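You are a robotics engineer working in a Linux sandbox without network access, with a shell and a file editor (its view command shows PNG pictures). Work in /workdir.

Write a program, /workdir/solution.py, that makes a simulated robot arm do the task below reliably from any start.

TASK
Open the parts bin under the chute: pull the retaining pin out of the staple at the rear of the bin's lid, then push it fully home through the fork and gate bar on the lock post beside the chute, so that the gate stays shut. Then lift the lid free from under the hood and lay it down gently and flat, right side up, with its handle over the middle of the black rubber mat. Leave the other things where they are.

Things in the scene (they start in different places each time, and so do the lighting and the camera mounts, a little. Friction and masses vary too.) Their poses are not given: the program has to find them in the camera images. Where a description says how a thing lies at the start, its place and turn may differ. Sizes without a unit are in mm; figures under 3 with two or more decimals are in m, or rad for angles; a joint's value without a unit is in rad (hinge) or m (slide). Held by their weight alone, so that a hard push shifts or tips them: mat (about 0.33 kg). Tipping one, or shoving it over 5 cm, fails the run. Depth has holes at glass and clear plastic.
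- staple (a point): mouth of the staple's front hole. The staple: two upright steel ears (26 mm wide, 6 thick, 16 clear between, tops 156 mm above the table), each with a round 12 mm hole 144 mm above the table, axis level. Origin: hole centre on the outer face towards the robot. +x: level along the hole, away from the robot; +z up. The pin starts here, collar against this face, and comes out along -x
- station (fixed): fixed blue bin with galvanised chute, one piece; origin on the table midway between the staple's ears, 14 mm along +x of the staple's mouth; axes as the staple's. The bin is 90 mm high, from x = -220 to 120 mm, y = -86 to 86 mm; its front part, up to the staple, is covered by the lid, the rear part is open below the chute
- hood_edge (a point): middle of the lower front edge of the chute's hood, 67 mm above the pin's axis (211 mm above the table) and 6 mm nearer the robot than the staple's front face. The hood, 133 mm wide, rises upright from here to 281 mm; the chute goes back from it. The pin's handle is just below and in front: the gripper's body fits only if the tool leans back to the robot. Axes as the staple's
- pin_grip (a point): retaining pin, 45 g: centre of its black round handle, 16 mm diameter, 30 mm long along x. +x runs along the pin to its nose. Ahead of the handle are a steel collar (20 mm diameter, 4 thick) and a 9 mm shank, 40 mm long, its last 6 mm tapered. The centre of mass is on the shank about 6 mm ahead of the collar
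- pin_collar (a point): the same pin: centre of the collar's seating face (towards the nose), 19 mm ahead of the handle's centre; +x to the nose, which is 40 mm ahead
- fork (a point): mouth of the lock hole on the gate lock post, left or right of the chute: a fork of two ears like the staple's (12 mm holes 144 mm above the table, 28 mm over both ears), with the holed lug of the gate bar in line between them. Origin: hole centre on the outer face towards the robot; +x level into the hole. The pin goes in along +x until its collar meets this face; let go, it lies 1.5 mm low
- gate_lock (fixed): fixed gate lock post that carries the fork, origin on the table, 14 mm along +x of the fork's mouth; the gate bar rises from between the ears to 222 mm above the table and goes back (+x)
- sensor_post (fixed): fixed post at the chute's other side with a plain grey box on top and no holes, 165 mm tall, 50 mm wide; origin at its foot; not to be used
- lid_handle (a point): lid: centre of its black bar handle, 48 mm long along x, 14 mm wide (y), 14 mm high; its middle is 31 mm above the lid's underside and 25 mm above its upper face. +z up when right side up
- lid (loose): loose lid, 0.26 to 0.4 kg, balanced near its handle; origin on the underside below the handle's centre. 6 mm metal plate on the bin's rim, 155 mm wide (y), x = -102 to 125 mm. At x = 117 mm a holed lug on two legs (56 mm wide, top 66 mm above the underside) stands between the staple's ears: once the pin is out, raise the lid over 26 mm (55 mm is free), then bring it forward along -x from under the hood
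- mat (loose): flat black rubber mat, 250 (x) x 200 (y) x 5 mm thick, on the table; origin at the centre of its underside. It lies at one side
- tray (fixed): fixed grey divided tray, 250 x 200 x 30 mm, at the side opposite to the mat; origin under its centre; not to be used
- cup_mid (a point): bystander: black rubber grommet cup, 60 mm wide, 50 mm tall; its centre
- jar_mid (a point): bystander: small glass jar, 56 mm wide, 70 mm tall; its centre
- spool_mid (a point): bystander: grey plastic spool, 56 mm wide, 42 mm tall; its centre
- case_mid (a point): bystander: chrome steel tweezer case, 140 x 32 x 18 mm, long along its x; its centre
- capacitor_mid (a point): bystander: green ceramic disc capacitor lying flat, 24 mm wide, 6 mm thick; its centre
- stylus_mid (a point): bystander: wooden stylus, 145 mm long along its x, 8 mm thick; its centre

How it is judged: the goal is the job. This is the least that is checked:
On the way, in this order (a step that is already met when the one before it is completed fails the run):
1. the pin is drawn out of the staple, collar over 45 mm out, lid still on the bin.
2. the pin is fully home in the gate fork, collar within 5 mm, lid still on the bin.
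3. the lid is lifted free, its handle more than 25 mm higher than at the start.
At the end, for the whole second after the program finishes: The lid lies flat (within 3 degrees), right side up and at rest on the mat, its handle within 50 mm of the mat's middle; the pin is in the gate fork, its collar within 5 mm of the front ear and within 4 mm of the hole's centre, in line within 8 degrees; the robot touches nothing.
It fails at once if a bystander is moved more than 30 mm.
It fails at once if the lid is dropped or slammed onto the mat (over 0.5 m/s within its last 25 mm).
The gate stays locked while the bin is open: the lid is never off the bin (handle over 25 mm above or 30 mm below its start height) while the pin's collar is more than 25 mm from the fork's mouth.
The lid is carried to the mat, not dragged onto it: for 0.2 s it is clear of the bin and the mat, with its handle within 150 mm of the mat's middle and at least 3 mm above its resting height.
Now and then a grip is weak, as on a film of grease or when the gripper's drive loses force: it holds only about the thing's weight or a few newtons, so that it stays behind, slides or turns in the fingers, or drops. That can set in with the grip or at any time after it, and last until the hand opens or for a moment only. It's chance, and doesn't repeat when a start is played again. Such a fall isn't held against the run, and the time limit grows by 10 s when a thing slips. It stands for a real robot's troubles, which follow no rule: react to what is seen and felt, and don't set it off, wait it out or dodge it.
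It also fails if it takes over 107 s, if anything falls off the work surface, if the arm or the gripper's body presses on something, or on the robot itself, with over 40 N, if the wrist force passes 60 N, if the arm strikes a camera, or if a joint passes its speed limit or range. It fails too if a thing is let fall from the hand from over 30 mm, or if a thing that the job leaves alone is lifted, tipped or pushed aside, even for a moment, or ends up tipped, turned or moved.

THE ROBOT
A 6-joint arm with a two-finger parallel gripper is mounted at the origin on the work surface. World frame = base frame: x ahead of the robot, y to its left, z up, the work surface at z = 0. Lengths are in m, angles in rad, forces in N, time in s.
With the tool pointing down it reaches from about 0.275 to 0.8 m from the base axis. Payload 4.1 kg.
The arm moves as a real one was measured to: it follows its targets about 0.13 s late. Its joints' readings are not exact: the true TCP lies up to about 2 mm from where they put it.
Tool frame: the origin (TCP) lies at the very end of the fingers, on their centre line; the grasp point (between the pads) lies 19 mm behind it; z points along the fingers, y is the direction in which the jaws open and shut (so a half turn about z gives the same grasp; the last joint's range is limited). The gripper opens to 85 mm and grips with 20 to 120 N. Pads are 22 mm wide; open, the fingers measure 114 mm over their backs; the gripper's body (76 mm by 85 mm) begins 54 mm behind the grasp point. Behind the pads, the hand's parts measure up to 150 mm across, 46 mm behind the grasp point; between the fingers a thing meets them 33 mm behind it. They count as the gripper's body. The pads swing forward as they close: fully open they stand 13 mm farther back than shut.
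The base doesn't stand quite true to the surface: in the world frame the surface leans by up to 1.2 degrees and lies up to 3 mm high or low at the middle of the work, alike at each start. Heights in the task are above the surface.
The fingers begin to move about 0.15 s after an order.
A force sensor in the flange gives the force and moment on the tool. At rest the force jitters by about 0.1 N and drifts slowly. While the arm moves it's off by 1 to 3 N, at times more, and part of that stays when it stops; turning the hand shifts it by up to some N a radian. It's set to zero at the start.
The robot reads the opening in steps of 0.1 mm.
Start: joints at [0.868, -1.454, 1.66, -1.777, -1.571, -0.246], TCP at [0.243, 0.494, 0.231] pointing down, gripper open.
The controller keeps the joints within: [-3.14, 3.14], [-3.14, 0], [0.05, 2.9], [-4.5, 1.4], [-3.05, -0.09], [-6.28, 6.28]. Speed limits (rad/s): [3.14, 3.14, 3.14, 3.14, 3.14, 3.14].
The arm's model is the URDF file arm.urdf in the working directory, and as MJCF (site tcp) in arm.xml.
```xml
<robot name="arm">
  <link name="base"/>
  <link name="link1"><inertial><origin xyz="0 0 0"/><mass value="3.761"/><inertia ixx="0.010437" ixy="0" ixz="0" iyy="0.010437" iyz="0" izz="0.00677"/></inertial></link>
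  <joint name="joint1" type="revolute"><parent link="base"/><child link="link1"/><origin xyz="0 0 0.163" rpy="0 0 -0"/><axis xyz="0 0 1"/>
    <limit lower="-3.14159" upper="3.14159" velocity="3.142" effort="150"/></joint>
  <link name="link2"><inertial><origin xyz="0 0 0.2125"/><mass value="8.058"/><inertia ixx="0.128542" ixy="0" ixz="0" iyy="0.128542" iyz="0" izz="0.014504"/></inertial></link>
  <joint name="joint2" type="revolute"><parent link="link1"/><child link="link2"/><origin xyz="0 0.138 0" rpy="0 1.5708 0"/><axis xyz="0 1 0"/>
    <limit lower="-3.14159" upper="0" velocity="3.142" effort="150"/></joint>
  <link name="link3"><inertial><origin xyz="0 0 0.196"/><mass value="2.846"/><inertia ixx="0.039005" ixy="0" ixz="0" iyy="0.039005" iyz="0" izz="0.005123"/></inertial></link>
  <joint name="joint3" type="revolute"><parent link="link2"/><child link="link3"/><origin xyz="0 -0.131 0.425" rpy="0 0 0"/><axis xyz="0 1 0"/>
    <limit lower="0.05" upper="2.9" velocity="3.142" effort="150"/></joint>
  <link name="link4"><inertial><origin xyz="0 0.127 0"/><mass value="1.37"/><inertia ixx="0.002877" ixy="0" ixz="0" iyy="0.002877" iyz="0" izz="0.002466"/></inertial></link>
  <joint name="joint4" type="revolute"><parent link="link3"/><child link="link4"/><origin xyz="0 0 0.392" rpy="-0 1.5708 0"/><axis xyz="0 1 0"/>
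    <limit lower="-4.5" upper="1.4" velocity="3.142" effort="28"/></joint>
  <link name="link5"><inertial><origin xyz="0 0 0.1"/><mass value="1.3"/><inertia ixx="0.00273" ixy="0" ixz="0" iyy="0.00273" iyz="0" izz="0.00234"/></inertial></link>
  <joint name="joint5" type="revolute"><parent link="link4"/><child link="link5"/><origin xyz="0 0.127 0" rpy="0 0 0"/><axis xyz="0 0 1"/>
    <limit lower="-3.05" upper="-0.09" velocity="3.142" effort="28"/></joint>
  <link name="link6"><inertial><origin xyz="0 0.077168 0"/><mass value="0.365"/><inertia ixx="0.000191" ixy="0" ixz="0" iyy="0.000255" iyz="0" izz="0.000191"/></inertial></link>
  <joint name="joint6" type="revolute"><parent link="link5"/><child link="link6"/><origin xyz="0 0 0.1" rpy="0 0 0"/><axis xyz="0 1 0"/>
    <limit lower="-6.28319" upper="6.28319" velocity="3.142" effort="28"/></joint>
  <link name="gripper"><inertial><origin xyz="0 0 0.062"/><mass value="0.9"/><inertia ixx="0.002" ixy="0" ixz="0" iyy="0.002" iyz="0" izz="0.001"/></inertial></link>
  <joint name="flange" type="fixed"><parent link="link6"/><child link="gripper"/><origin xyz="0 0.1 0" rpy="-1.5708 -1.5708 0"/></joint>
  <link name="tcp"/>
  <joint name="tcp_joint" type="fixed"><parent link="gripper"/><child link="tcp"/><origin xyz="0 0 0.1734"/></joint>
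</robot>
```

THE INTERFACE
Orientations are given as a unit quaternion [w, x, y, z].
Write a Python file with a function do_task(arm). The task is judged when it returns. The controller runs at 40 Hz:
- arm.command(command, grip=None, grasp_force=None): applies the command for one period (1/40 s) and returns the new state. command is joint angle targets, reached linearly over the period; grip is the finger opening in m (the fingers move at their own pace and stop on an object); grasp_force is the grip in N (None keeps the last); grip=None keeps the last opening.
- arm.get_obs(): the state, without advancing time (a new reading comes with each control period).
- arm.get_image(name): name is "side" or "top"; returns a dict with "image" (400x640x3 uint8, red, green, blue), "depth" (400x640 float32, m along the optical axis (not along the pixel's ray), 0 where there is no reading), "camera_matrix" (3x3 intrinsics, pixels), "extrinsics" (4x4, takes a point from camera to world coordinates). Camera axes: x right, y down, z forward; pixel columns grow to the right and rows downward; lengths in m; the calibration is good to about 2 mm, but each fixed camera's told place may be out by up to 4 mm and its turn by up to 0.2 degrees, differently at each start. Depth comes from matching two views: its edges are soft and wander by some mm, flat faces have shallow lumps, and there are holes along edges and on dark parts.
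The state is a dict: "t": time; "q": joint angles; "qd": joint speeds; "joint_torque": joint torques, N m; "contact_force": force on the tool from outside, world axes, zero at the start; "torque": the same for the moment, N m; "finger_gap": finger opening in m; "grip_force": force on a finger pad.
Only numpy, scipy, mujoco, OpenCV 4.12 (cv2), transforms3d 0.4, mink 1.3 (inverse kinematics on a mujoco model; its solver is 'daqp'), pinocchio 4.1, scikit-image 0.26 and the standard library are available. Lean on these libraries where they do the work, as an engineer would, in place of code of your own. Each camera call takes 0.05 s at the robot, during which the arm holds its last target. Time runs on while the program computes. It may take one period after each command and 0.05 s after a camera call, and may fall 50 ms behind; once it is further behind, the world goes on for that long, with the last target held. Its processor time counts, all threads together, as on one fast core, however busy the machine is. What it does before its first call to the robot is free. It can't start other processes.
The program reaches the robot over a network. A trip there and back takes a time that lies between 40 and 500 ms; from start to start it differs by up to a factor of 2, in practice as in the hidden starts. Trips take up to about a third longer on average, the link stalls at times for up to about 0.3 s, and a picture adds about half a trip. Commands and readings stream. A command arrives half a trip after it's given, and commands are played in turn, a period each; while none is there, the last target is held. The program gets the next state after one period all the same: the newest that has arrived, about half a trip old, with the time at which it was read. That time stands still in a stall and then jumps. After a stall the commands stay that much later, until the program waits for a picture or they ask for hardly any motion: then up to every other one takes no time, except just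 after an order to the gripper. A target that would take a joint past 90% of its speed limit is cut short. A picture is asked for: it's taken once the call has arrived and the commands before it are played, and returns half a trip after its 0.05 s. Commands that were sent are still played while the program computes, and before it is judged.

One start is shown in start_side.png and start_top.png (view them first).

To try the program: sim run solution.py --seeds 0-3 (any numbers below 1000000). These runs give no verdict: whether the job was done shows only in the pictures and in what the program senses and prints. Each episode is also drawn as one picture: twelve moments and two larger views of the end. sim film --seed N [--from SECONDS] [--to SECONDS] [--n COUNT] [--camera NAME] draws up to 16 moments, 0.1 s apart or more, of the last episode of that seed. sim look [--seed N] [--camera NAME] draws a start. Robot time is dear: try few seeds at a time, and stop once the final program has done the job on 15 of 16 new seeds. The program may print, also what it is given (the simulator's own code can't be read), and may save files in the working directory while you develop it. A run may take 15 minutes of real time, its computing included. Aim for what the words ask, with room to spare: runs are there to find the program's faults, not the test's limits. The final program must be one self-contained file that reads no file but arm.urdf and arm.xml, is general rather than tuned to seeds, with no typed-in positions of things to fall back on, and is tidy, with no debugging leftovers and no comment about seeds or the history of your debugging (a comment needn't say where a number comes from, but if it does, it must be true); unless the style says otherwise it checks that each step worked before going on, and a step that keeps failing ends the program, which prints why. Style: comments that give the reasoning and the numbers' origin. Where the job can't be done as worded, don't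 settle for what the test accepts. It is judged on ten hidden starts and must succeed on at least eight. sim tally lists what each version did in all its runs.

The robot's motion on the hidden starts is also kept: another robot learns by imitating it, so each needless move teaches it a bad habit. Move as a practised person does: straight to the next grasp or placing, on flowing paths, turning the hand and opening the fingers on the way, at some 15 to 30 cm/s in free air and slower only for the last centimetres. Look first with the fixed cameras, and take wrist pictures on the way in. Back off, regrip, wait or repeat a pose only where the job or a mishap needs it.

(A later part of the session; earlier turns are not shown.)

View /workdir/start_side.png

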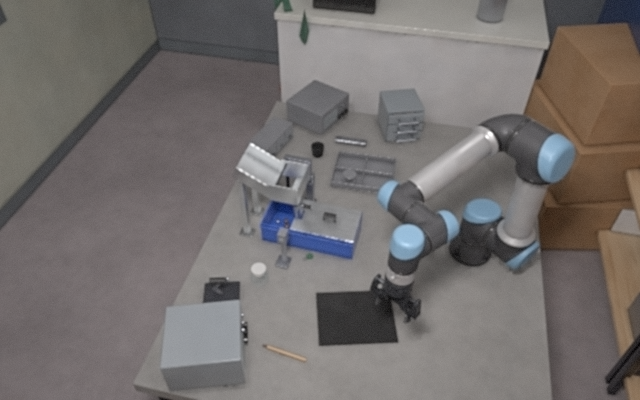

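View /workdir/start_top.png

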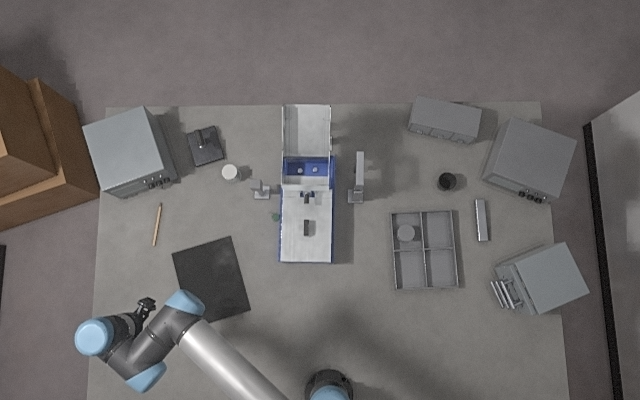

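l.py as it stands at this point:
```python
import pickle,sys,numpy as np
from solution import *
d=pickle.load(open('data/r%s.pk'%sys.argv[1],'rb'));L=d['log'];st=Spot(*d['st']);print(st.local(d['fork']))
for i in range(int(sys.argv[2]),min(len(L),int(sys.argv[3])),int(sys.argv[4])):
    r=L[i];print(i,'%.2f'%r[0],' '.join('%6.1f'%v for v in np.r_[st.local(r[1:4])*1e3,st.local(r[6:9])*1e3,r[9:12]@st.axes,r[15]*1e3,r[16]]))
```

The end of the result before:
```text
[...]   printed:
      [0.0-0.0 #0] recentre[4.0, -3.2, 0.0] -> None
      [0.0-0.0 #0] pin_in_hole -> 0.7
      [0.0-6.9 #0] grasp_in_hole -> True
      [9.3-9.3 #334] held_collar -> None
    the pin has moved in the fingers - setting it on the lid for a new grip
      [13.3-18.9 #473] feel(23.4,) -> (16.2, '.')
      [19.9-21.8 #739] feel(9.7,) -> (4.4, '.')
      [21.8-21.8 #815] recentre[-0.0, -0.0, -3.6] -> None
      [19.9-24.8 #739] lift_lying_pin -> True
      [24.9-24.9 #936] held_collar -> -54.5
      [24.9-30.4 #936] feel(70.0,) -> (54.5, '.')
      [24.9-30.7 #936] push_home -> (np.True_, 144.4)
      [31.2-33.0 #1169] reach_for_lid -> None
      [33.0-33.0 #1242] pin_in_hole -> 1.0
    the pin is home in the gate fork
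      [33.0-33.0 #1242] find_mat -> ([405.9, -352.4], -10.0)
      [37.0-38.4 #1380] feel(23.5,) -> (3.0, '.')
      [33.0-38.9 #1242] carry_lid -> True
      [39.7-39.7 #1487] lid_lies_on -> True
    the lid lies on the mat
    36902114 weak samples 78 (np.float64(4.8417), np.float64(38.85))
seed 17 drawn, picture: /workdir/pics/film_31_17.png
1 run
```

```bash
cd /workdir; sim run solution.py --seeds 100-107
```

```text
seed 100: ran (25.17 s, 0.07 s of it while the program computed)
  peaks (forces smoothed over 0.04 s; joint_speed as a share of its limit): {'wrist_N': 35.98, 'joint_speed': 0.5}
  printed:
    the pin is home in the gate fork
    the lid lies on the mat
seed 101: ran (24.72 s, 0.07 s of it while the program computed)
  peaks (forces smoothed over 0.04 s; joint_speed as a share of its limit): {'wrist_N': 27.59, 'joint_speed': 0.4}
  printed:
    the pin is home in the gate fork
    the lid lies on the mat
seed 102: ran (24.37 s, 0.07 s of it while the program computed)
  peaks (forces smoothed over 0.04 s; joint_speed as a share of its limit): {'wrist_N': 25.74, 'joint_speed': 0.5}
  printed:
    the pin is home in the gate fork
    the lid lies on the mat
seed 103: ran (23.33 s, 0.08 s of it while the program computed)
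  peaks (forces smoothed over 0.04 s; joint_speed as a share of its limit): {'wrist_N': 28.35, 'joint_speed': 0.5}
  printed:
    the pin is home in the gate fork
    the lid lies on the mat
seed 104: ran (23.48 s, 0.05 s of it while the program computed)
  peaks (forces smoothed over 0.04 s; joint_speed as a share of its limit): {'wrist_N': 26.8, 'joint_speed': 0.47}
  printed:
    the pin is home in the gate fork
    the lid lies on the mat
seed 105: ran (24.07 s, 0.06 s of it while the program computed)
  peaks (forces smoothed over 0.04 s; joint_speed as a share of its limit): {'wrist_N': 25.29, 'joint_speed': 0.49}
  printed:
    the pin is home in the gate fork
    the lid lies on the mat
seed 106: ran (23.82 s, 0.06 s of it while the program computed)
  peaks (forces smoothed over 0.04 s; joint_speed as a share of its limit): {'wrist_N': 25.05, 'joint_speed': 0.45}
  printed:
    the pin is home in the gate fork
    the lid lies on the mat
seed 107: ran (24.28 s, 0.07 s of it while the program computed)
  peaks (forces smoothed over 0.04 s; joint_speed as a share of its limit): {'wrist_N': 23.21, 'joint_speed': 0.44}
  printed:
    the pin is home in the gate fork
    the lid lies on the mat
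seed 100 drawn, picture: /workdir/pics/film_39_100.png
seed 101 drawn, picture: /workdir/pics/film_39_101.png
seed 102 drawn, picture: /workdir/pics/film_39_102.png
seed 103 drawn, picture: /workdir/pics/film_39_103.png
seed 104 drawn, picture: /workdir/pics/film_39_104.png
seed 105 drawn, picture: /workdir/pics/film_39_105.png
seed 106 drawn, picture: /workdir/pics/film_39_106.png
seed 107 drawn, picture: /workdir/pics/film_39_107.png
8 run
```

```bash
cd /workdir; sim run solution.py --seeds 108-115 | grep -v drawn; cat > m.py <<'E'
import cv2,numpy as np,glob
for name,rng in (('a',range(100,108)),('b',range(108,116))):
    t=[]
    for s in rng:
        im=cv2.imread(sorted(glob.glob(f'pics/film_*_{s}.png'))[-1])
        a=np.hstack([im[770:1060,130:500],im[770:1060,780:1100]]);a=cv2.resize(a,None,fx=1.4,fy=1.4,interpolation=cv2.INTER_CUBIC);cv2.putText(a,str(s),(5,25),0,.9,(0,255,255),2);t.append(a)
    cv2.imwrite(name+'.png',np.vstack([np.hstack(t[i:i+2]) for i in range(0,8,2)]))
E
python3 m.py
```

View /workdir/a.png

View /workdir/b.png

```text
seed 108: ran (23.01 s, 0.08 s of it while the program computed)
  peaks (forces smoothed over 0.04 s; joint_speed as a share of its limit): {'wrist_N': 24.37, 'joint_speed': 0.51}
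  printed:
    the pin is home in the gate fork
    the lid lies on the mat
seed 109: ran (23.97 s, 0.08 s of it while the program computed)
  peaks (forces smoothed over 0.04 s; joint_speed as a share of its limit): {'wrist_N': 22.89, 'joint_speed': 0.48}
  printed:
    the pin is home in the gate fork
    the lid lies on the mat
seed 110: ran (22.02 s, 0.07 s of it while the program computed)
  peaks (forces smoothed over 0.04 s; joint_speed as a share of its limit): {'wrist_N': 21.78, 'joint_speed': 0.45}
  printed:
    the pin is home in the gate fork
    the lid lies on the mat
seed 111: stopped at 21.71 s: the force at the wrist passed 60 N (21.71 s, 0.08 s of it while the program computed)
  peaks (forces smoothed over 0.04 s; joint_speed as a share of its limit): {'wrist_N': 60.14, 'joint_speed': 0.41}
  printed:
    the pin is home in the gate fork
seed 112: ran (23.25 s, 0.07 s of it while the program computed)
  peaks (forces smoothed over 0.04 s; joint_speed as a share of its limit): {'wrist_N': 24.09, 'joint_speed': 0.48}
  printed:
    the pin is home in the gate fork
    the lid lies on the mat
seed 113: ran (22.87 s, 0.07 s of it while the program computed)
  peaks (forces smoothed over 0.04 s; joint_speed as a share of its limit): {'wrist_N': 28.41, 'joint_speed': 0.51}
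  printed:
    the pin is home in the gate fork
    the lid lies on the mat
seed 114: ran (23.02 s, 0.07 s of it while the program computed)
  peaks (forces smoothed over 0.04 s; joint_speed as a share of its limit): {'wrist_N': 28.24, 'joint_speed': 0.54}
  printed:
    the pin is home in the gate fork
    the lid lies on the mat
seed 115: ran (22.72 s, 0.07 s of it while the program computed)
  peaks (forces smoothed over 0.04 s; joint_speed as a share of its limit): {'wrist_N': 24.13, 'joint_speed': 0.4}
  printed:
    the pin is home in the gate fork
    the lid lies on the mat
8 run
```

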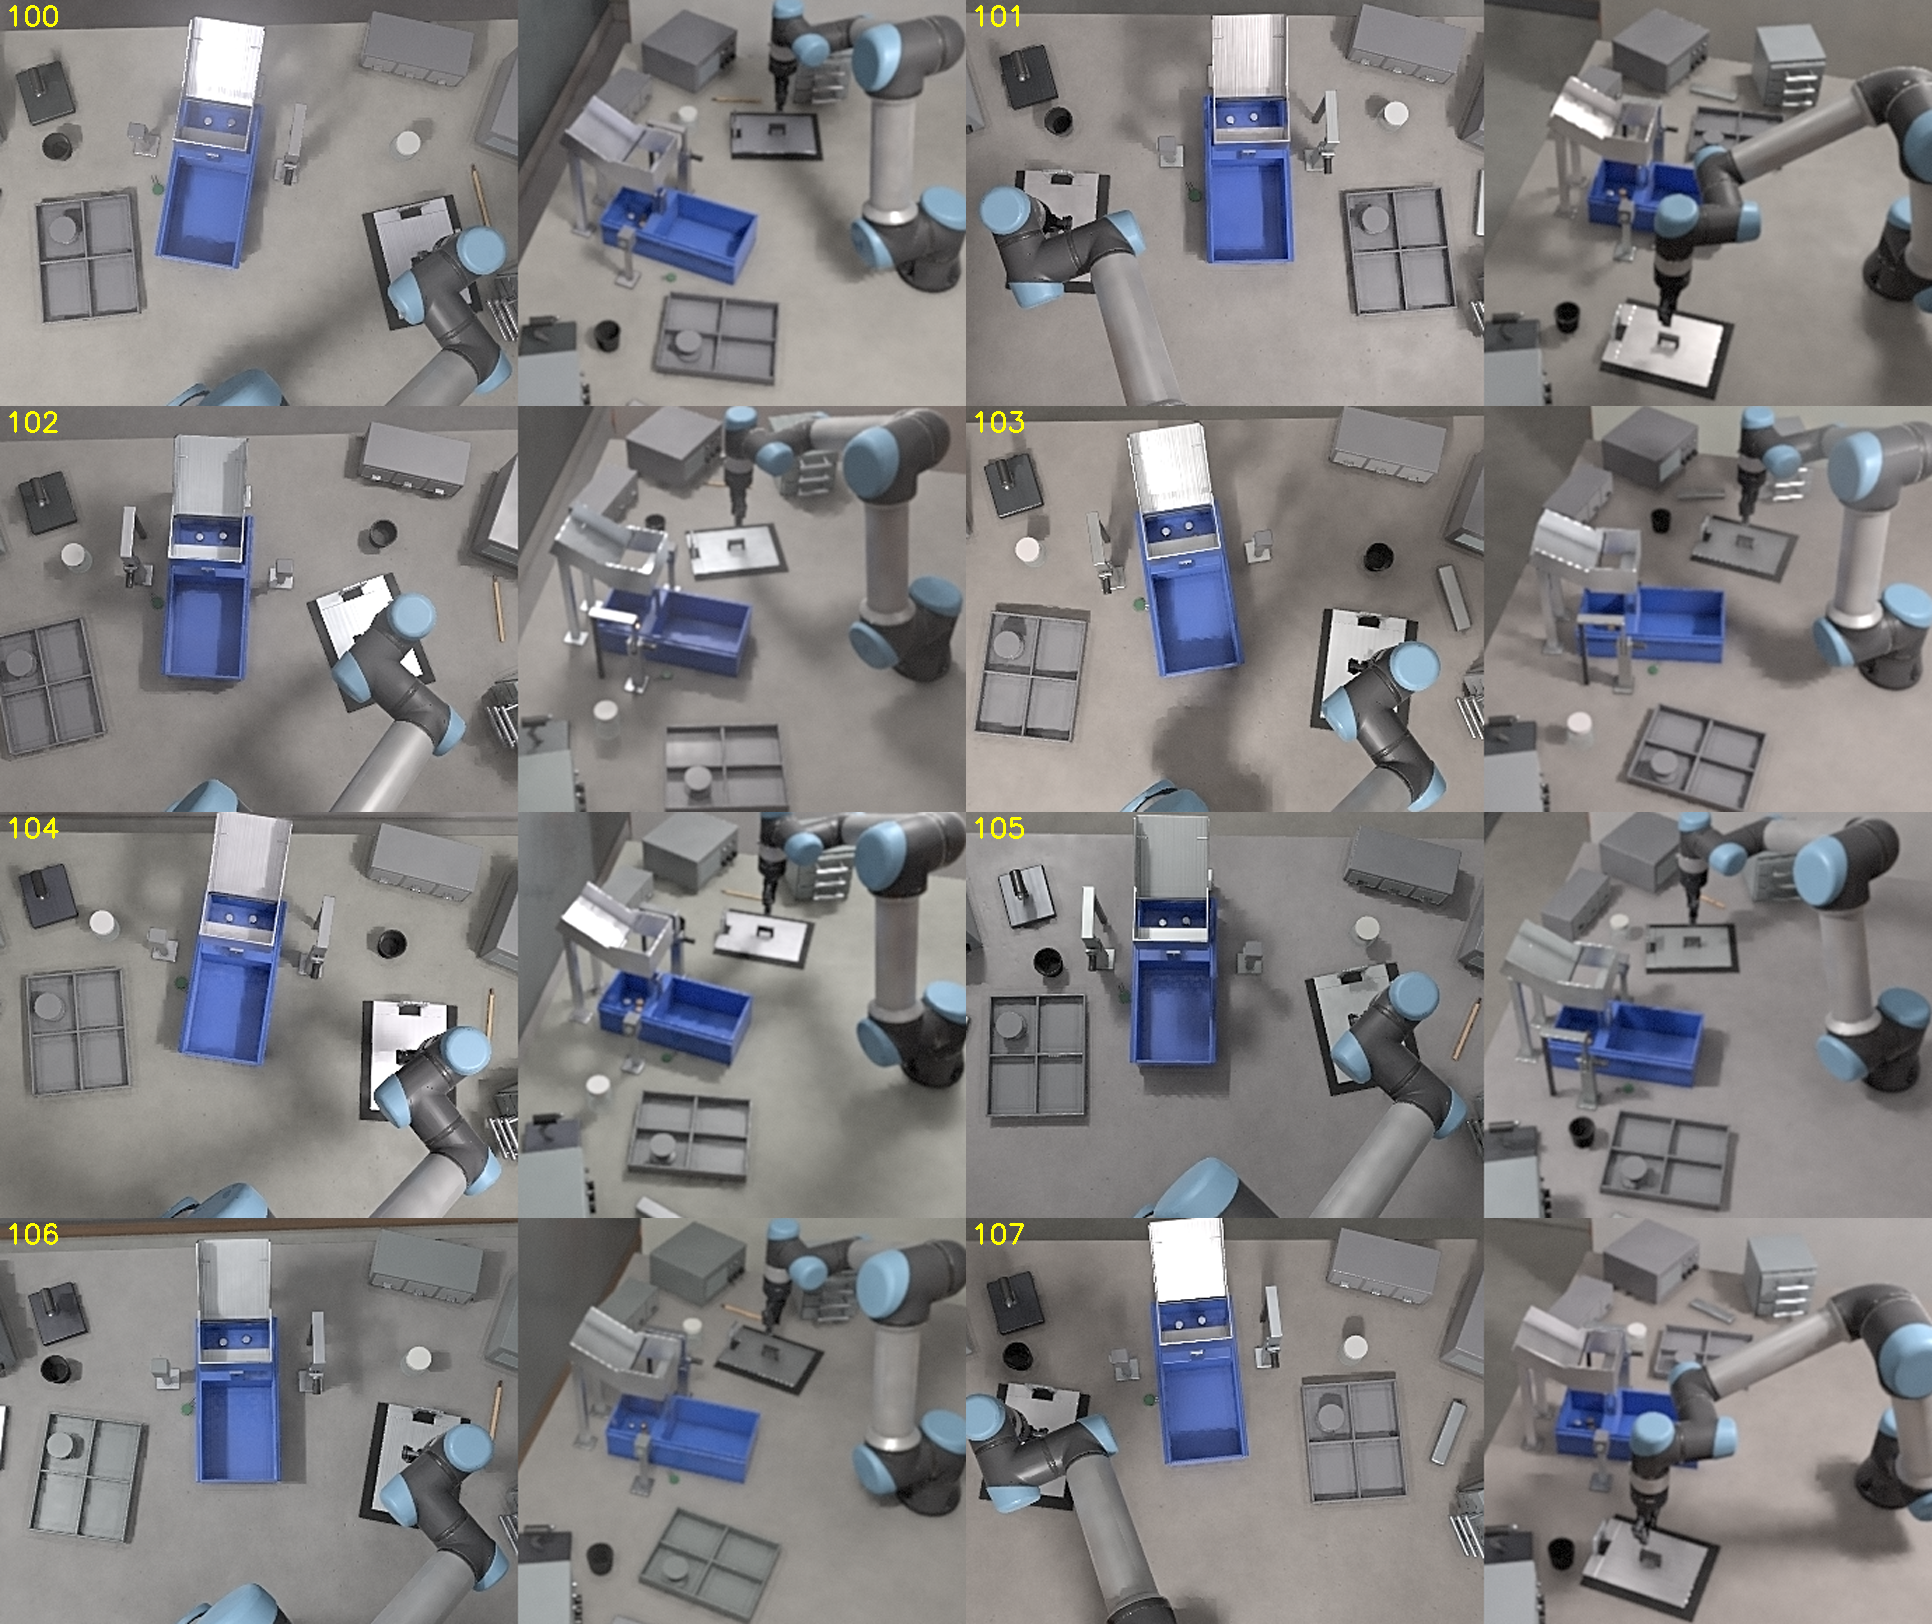

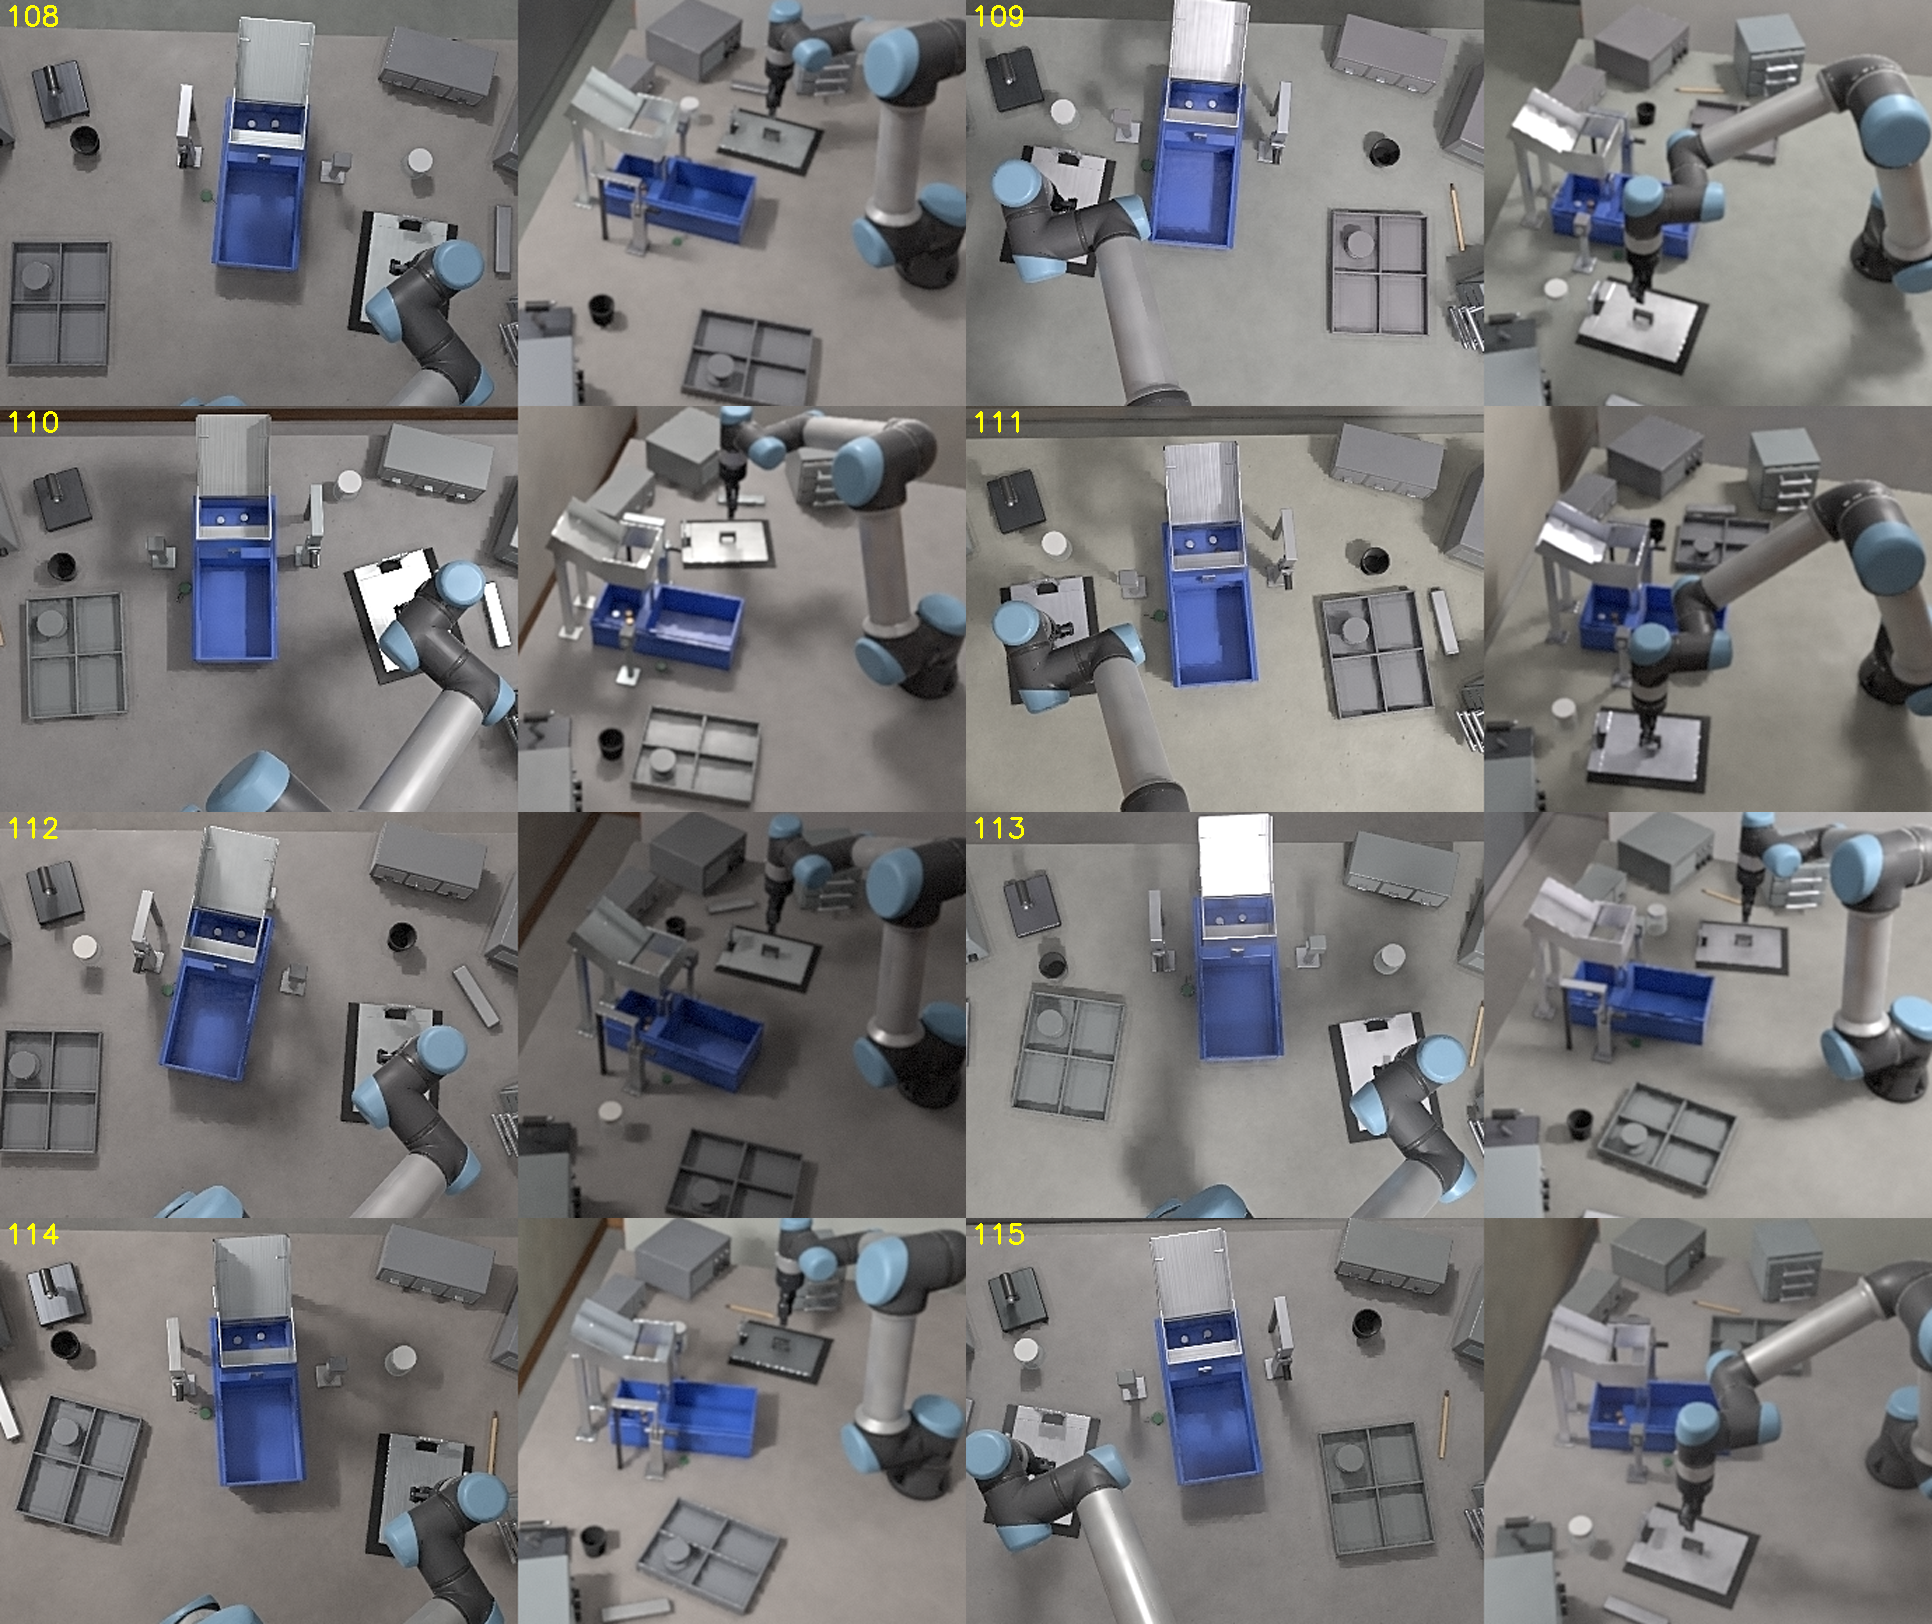

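```bash
cd /workdir; sim film --seed 111 --from 18 --to 21.7 --n 16 --camera side; cp pics/part_*_111.png c.png; cat solution.py harness.txt > dev.py; sim run dev.py --seeds 111; k=$(ls -t data | head -1 | cut -c2-9); python3 l.py $k 640 800 4
```

View /workdir/c.png

```text
picture: /workdir/pics/part_3_111.png
seed 111: ran (25.51 s, 0.05 s of it while the program computed)
  peaks (forces smoothed over 0.04 s; joint_speed as a share of its limit): {'wrist_N': 24.13, 'joint_speed': 0.41}
  printed:
      [0.0-0.0 #0] recentre[3.4, 3.2, 0.0] -> None
      [0.0-0.0 #0] pin_in_hole -> 1.0
      [4.9-4.9 #158] recentre[-0.2, 3.0, 0.0] -> None
      [0.0-5.2 #0] grasp_in_hole -> True
      [5.2-7.1 #168] draw_pin -> True
      [7.2-7.2 #249] held_collar -> -58.2
      [7.2-14.0 #249] feel(70.0,) -> (58.6, '.')
      [7.2-14.3 #249] push_home -> (np.True_, 143.6)
      [14.8-16.6 #532] reach_for_lid -> None
      [16.6-16.6 #605] pin_in_hole -> -1.3
    the pin is home in the gate fork
      [16.6-16.6 #605] find_mat -> ([499.5, 313.3], 6.7)
      [20.9-22.2 #755] feel(23.5,) -> (2.7, '.')
      [16.6-22.7 #605] carry_lid -> True
      [23.5-23.5 #857] lid_lies_on -> True
    the lid lies on the mat
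    36821144 weak samples 3 (np.float64(4.8167), np.float64(22.6917))
seed 111 drawn, picture: /workdir/pics/film_48_111.png
1 run
[-0.00392176 -0.15561892  0.        ]
640 18.07 -115.9   -0.0  153.1 -103.3    0.1  112.5   -0.4   -1.7   -4.2   13.4   24.5
644 18.18 -132.3   -0.0  154.0 -103.3    0.1  119.4   -0.6   -1.2   -5.1   13.4   24.5
648 18.28 -150.2   -0.0  154.0 -103.2    0.1  129.4   -0.7   -1.5   -4.6   13.4   24.5
652 18.38 -168.2   -0.0  154.0 -103.7   -0.0  139.8   -0.7   -1.7   -4.1   13.4   24.5
656 18.48 -185.8    0.8  154.0 -107.0   -0.0  147.1    0.6   -1.6   -3.0   13.4   24.5
660 18.59 -198.9    8.3  154.0 -113.7   -0.0  150.9    0.8   -1.0   -2.8   13.4   24.5
664 18.65 -204.3   27.9  154.0 -126.5   -0.0  153.0   -0.2   -0.7   -4.7   13.4   24.5
668 18.79 -205.0   54.8  154.0 -150.8   -0.1  153.8   -0.7   -1.3   -4.3   13.4   24.5
672 18.89 -205.0   82.8  154.0 -168.7    0.0  153.9   -0.4   -1.6   -4.4   13.4   24.5
676 18.99 -205.0  110.8  154.0 -184.1    1.7  153.9   -0.8   -3.8   -3.9   13.4   24.5
680 19.08 -205.0  138.8  154.0 -197.4   11.3  153.9   -1.4   -4.0   -2.6   13.4   24.5
684 19.16 -205.0  166.8  154.0 -201.3   21.4  153.8   -0.5   -3.0   -2.5   13.4   24.5
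688 19.28 -205.0  194.8  154.0 -204.2   53.7  153.8   -0.6   -2.8   -3.8   13.4   24.5
692 19.38 -204.8  222.7  153.9 -204.6   83.3  153.8   -1.3   -2.8   -3.5   13.4   24.5
696 19.38 -201.0  248.4  152.7 -204.6   87.9  153.8   -1.3   -2.8   -3.5   13.4   24.5
700 19.57 -187.8  268.6  148.3 -204.7  132.1  153.8    0.2   -1.0   -2.3   13.4   24.5
704 19.69 -166.8  284.1  141.4 -204.8  165.6  153.8   -1.2    2.0   -3.7   13.4   24.5
708 19.79 -144.0  298.4  133.9 -205.0  181.3  153.7   -1.1   -3.6   -3.5   13.4   24.5
712 19.89 -121.2  312.8  126.4 -204.8  199.4  153.8   -2.5   -2.5   -4.3   13.4   24.5
716 19.98 -100.4  326.0  117.8 -203.2  229.3  153.4   -0.6   -1.0   -4.0   13.4   24.5
720 20.05  -87.5  334.1  104.8 -198.7  247.3  152.0   -0.9   -1.6   -3.5   13.4   24.5
724 20.19  -83.8  336.4   86.8 -180.9  271.5  146.4   -1.8   -1.5   -3.2   13.4   24.5
728 20.28  -83.7  336.5   68.0 -160.3  287.2  139.6   -2.6   -1.7   -4.2   13.4   24.5
732 20.37  -83.7  336.5   53.7 -143.6  298.2  134.0   -2.3   -2.0   -4.3   13.4   24.5
736 20.48  -83.7  336.5   44.6 -117.6  314.8  125.0   -0.9   -1.8   -2.5   13.4   24.5
740 20.59  -83.7  336.5   37.6  -97.8  327.4  114.0    1.6   -0.7   -1.5   13.4   24.5
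744 20.69  -83.7  336.5   31.5  -87.9  333.7   99.2   -0.4   -1.7   -2.0   13.4   24.5
748 20.75  -83.7  336.5   28.2  -85.5  335.3   88.8   -0.1   -0.9   -2.6   13.4   24.5
752 20.88  -83.7  336.5   27.5  -84.1  336.3   65.4   -0.5   -1.6   -3.3   13.4   24.5
756 20.99  -83.7  336.5   27.1  -84.0  336.3   51.5   -1.0   -1.8   -4.4   13.4   24.5
760 21.07  -83.7  336.5   26.1  -84.0  336.4   43.4   -0.4   -1.6   -3.5   13.4   24.5
764 21.19  -83.7  336.5   25.6  -84.0  336.4   35.8    0.2   -1.7   -2.9   13.4   24.5
768 21.28  -83.7  336.5   25.3  -84.0  336.4   30.9   -0.4   -1.7   -3.7   13.4   24.5
772 21.38  -83.7  336.5   25.2  -84.0  336.4   28.1   -0.4   -1.2   -3.5   13.4   24.5
776 21.46  -83.7  336.5   25.2  -84.0  336.4   27.3   -0.9   -1.0   -3.3   13.4   24.5
780 21.58  -83.7  336.5   25.0  -83.9  336.4   26.1   -1.1   -1.4   -3.0   13.4   24.5
784 21.69  -83.7  336.5   24.6  -83.9  336.4   25.4   -0.6   -1.2   -3.2   13.4   24.5
788 21.77  -83.7  336.5   24.1  -83.9  336.4   25.0   -0.6   -1.2   -3.4   13.4   24.5
792 21.87  -83.7  336.5   23.8  -83.9  336.4   24.9   -0.8   -1.2   -3.3   13.4   24.5
796 21.97  -83.7  336.5   23.6  -83.9  336.4   24.8   -1.0   -1.6   -3.4   13.4   24.5
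```

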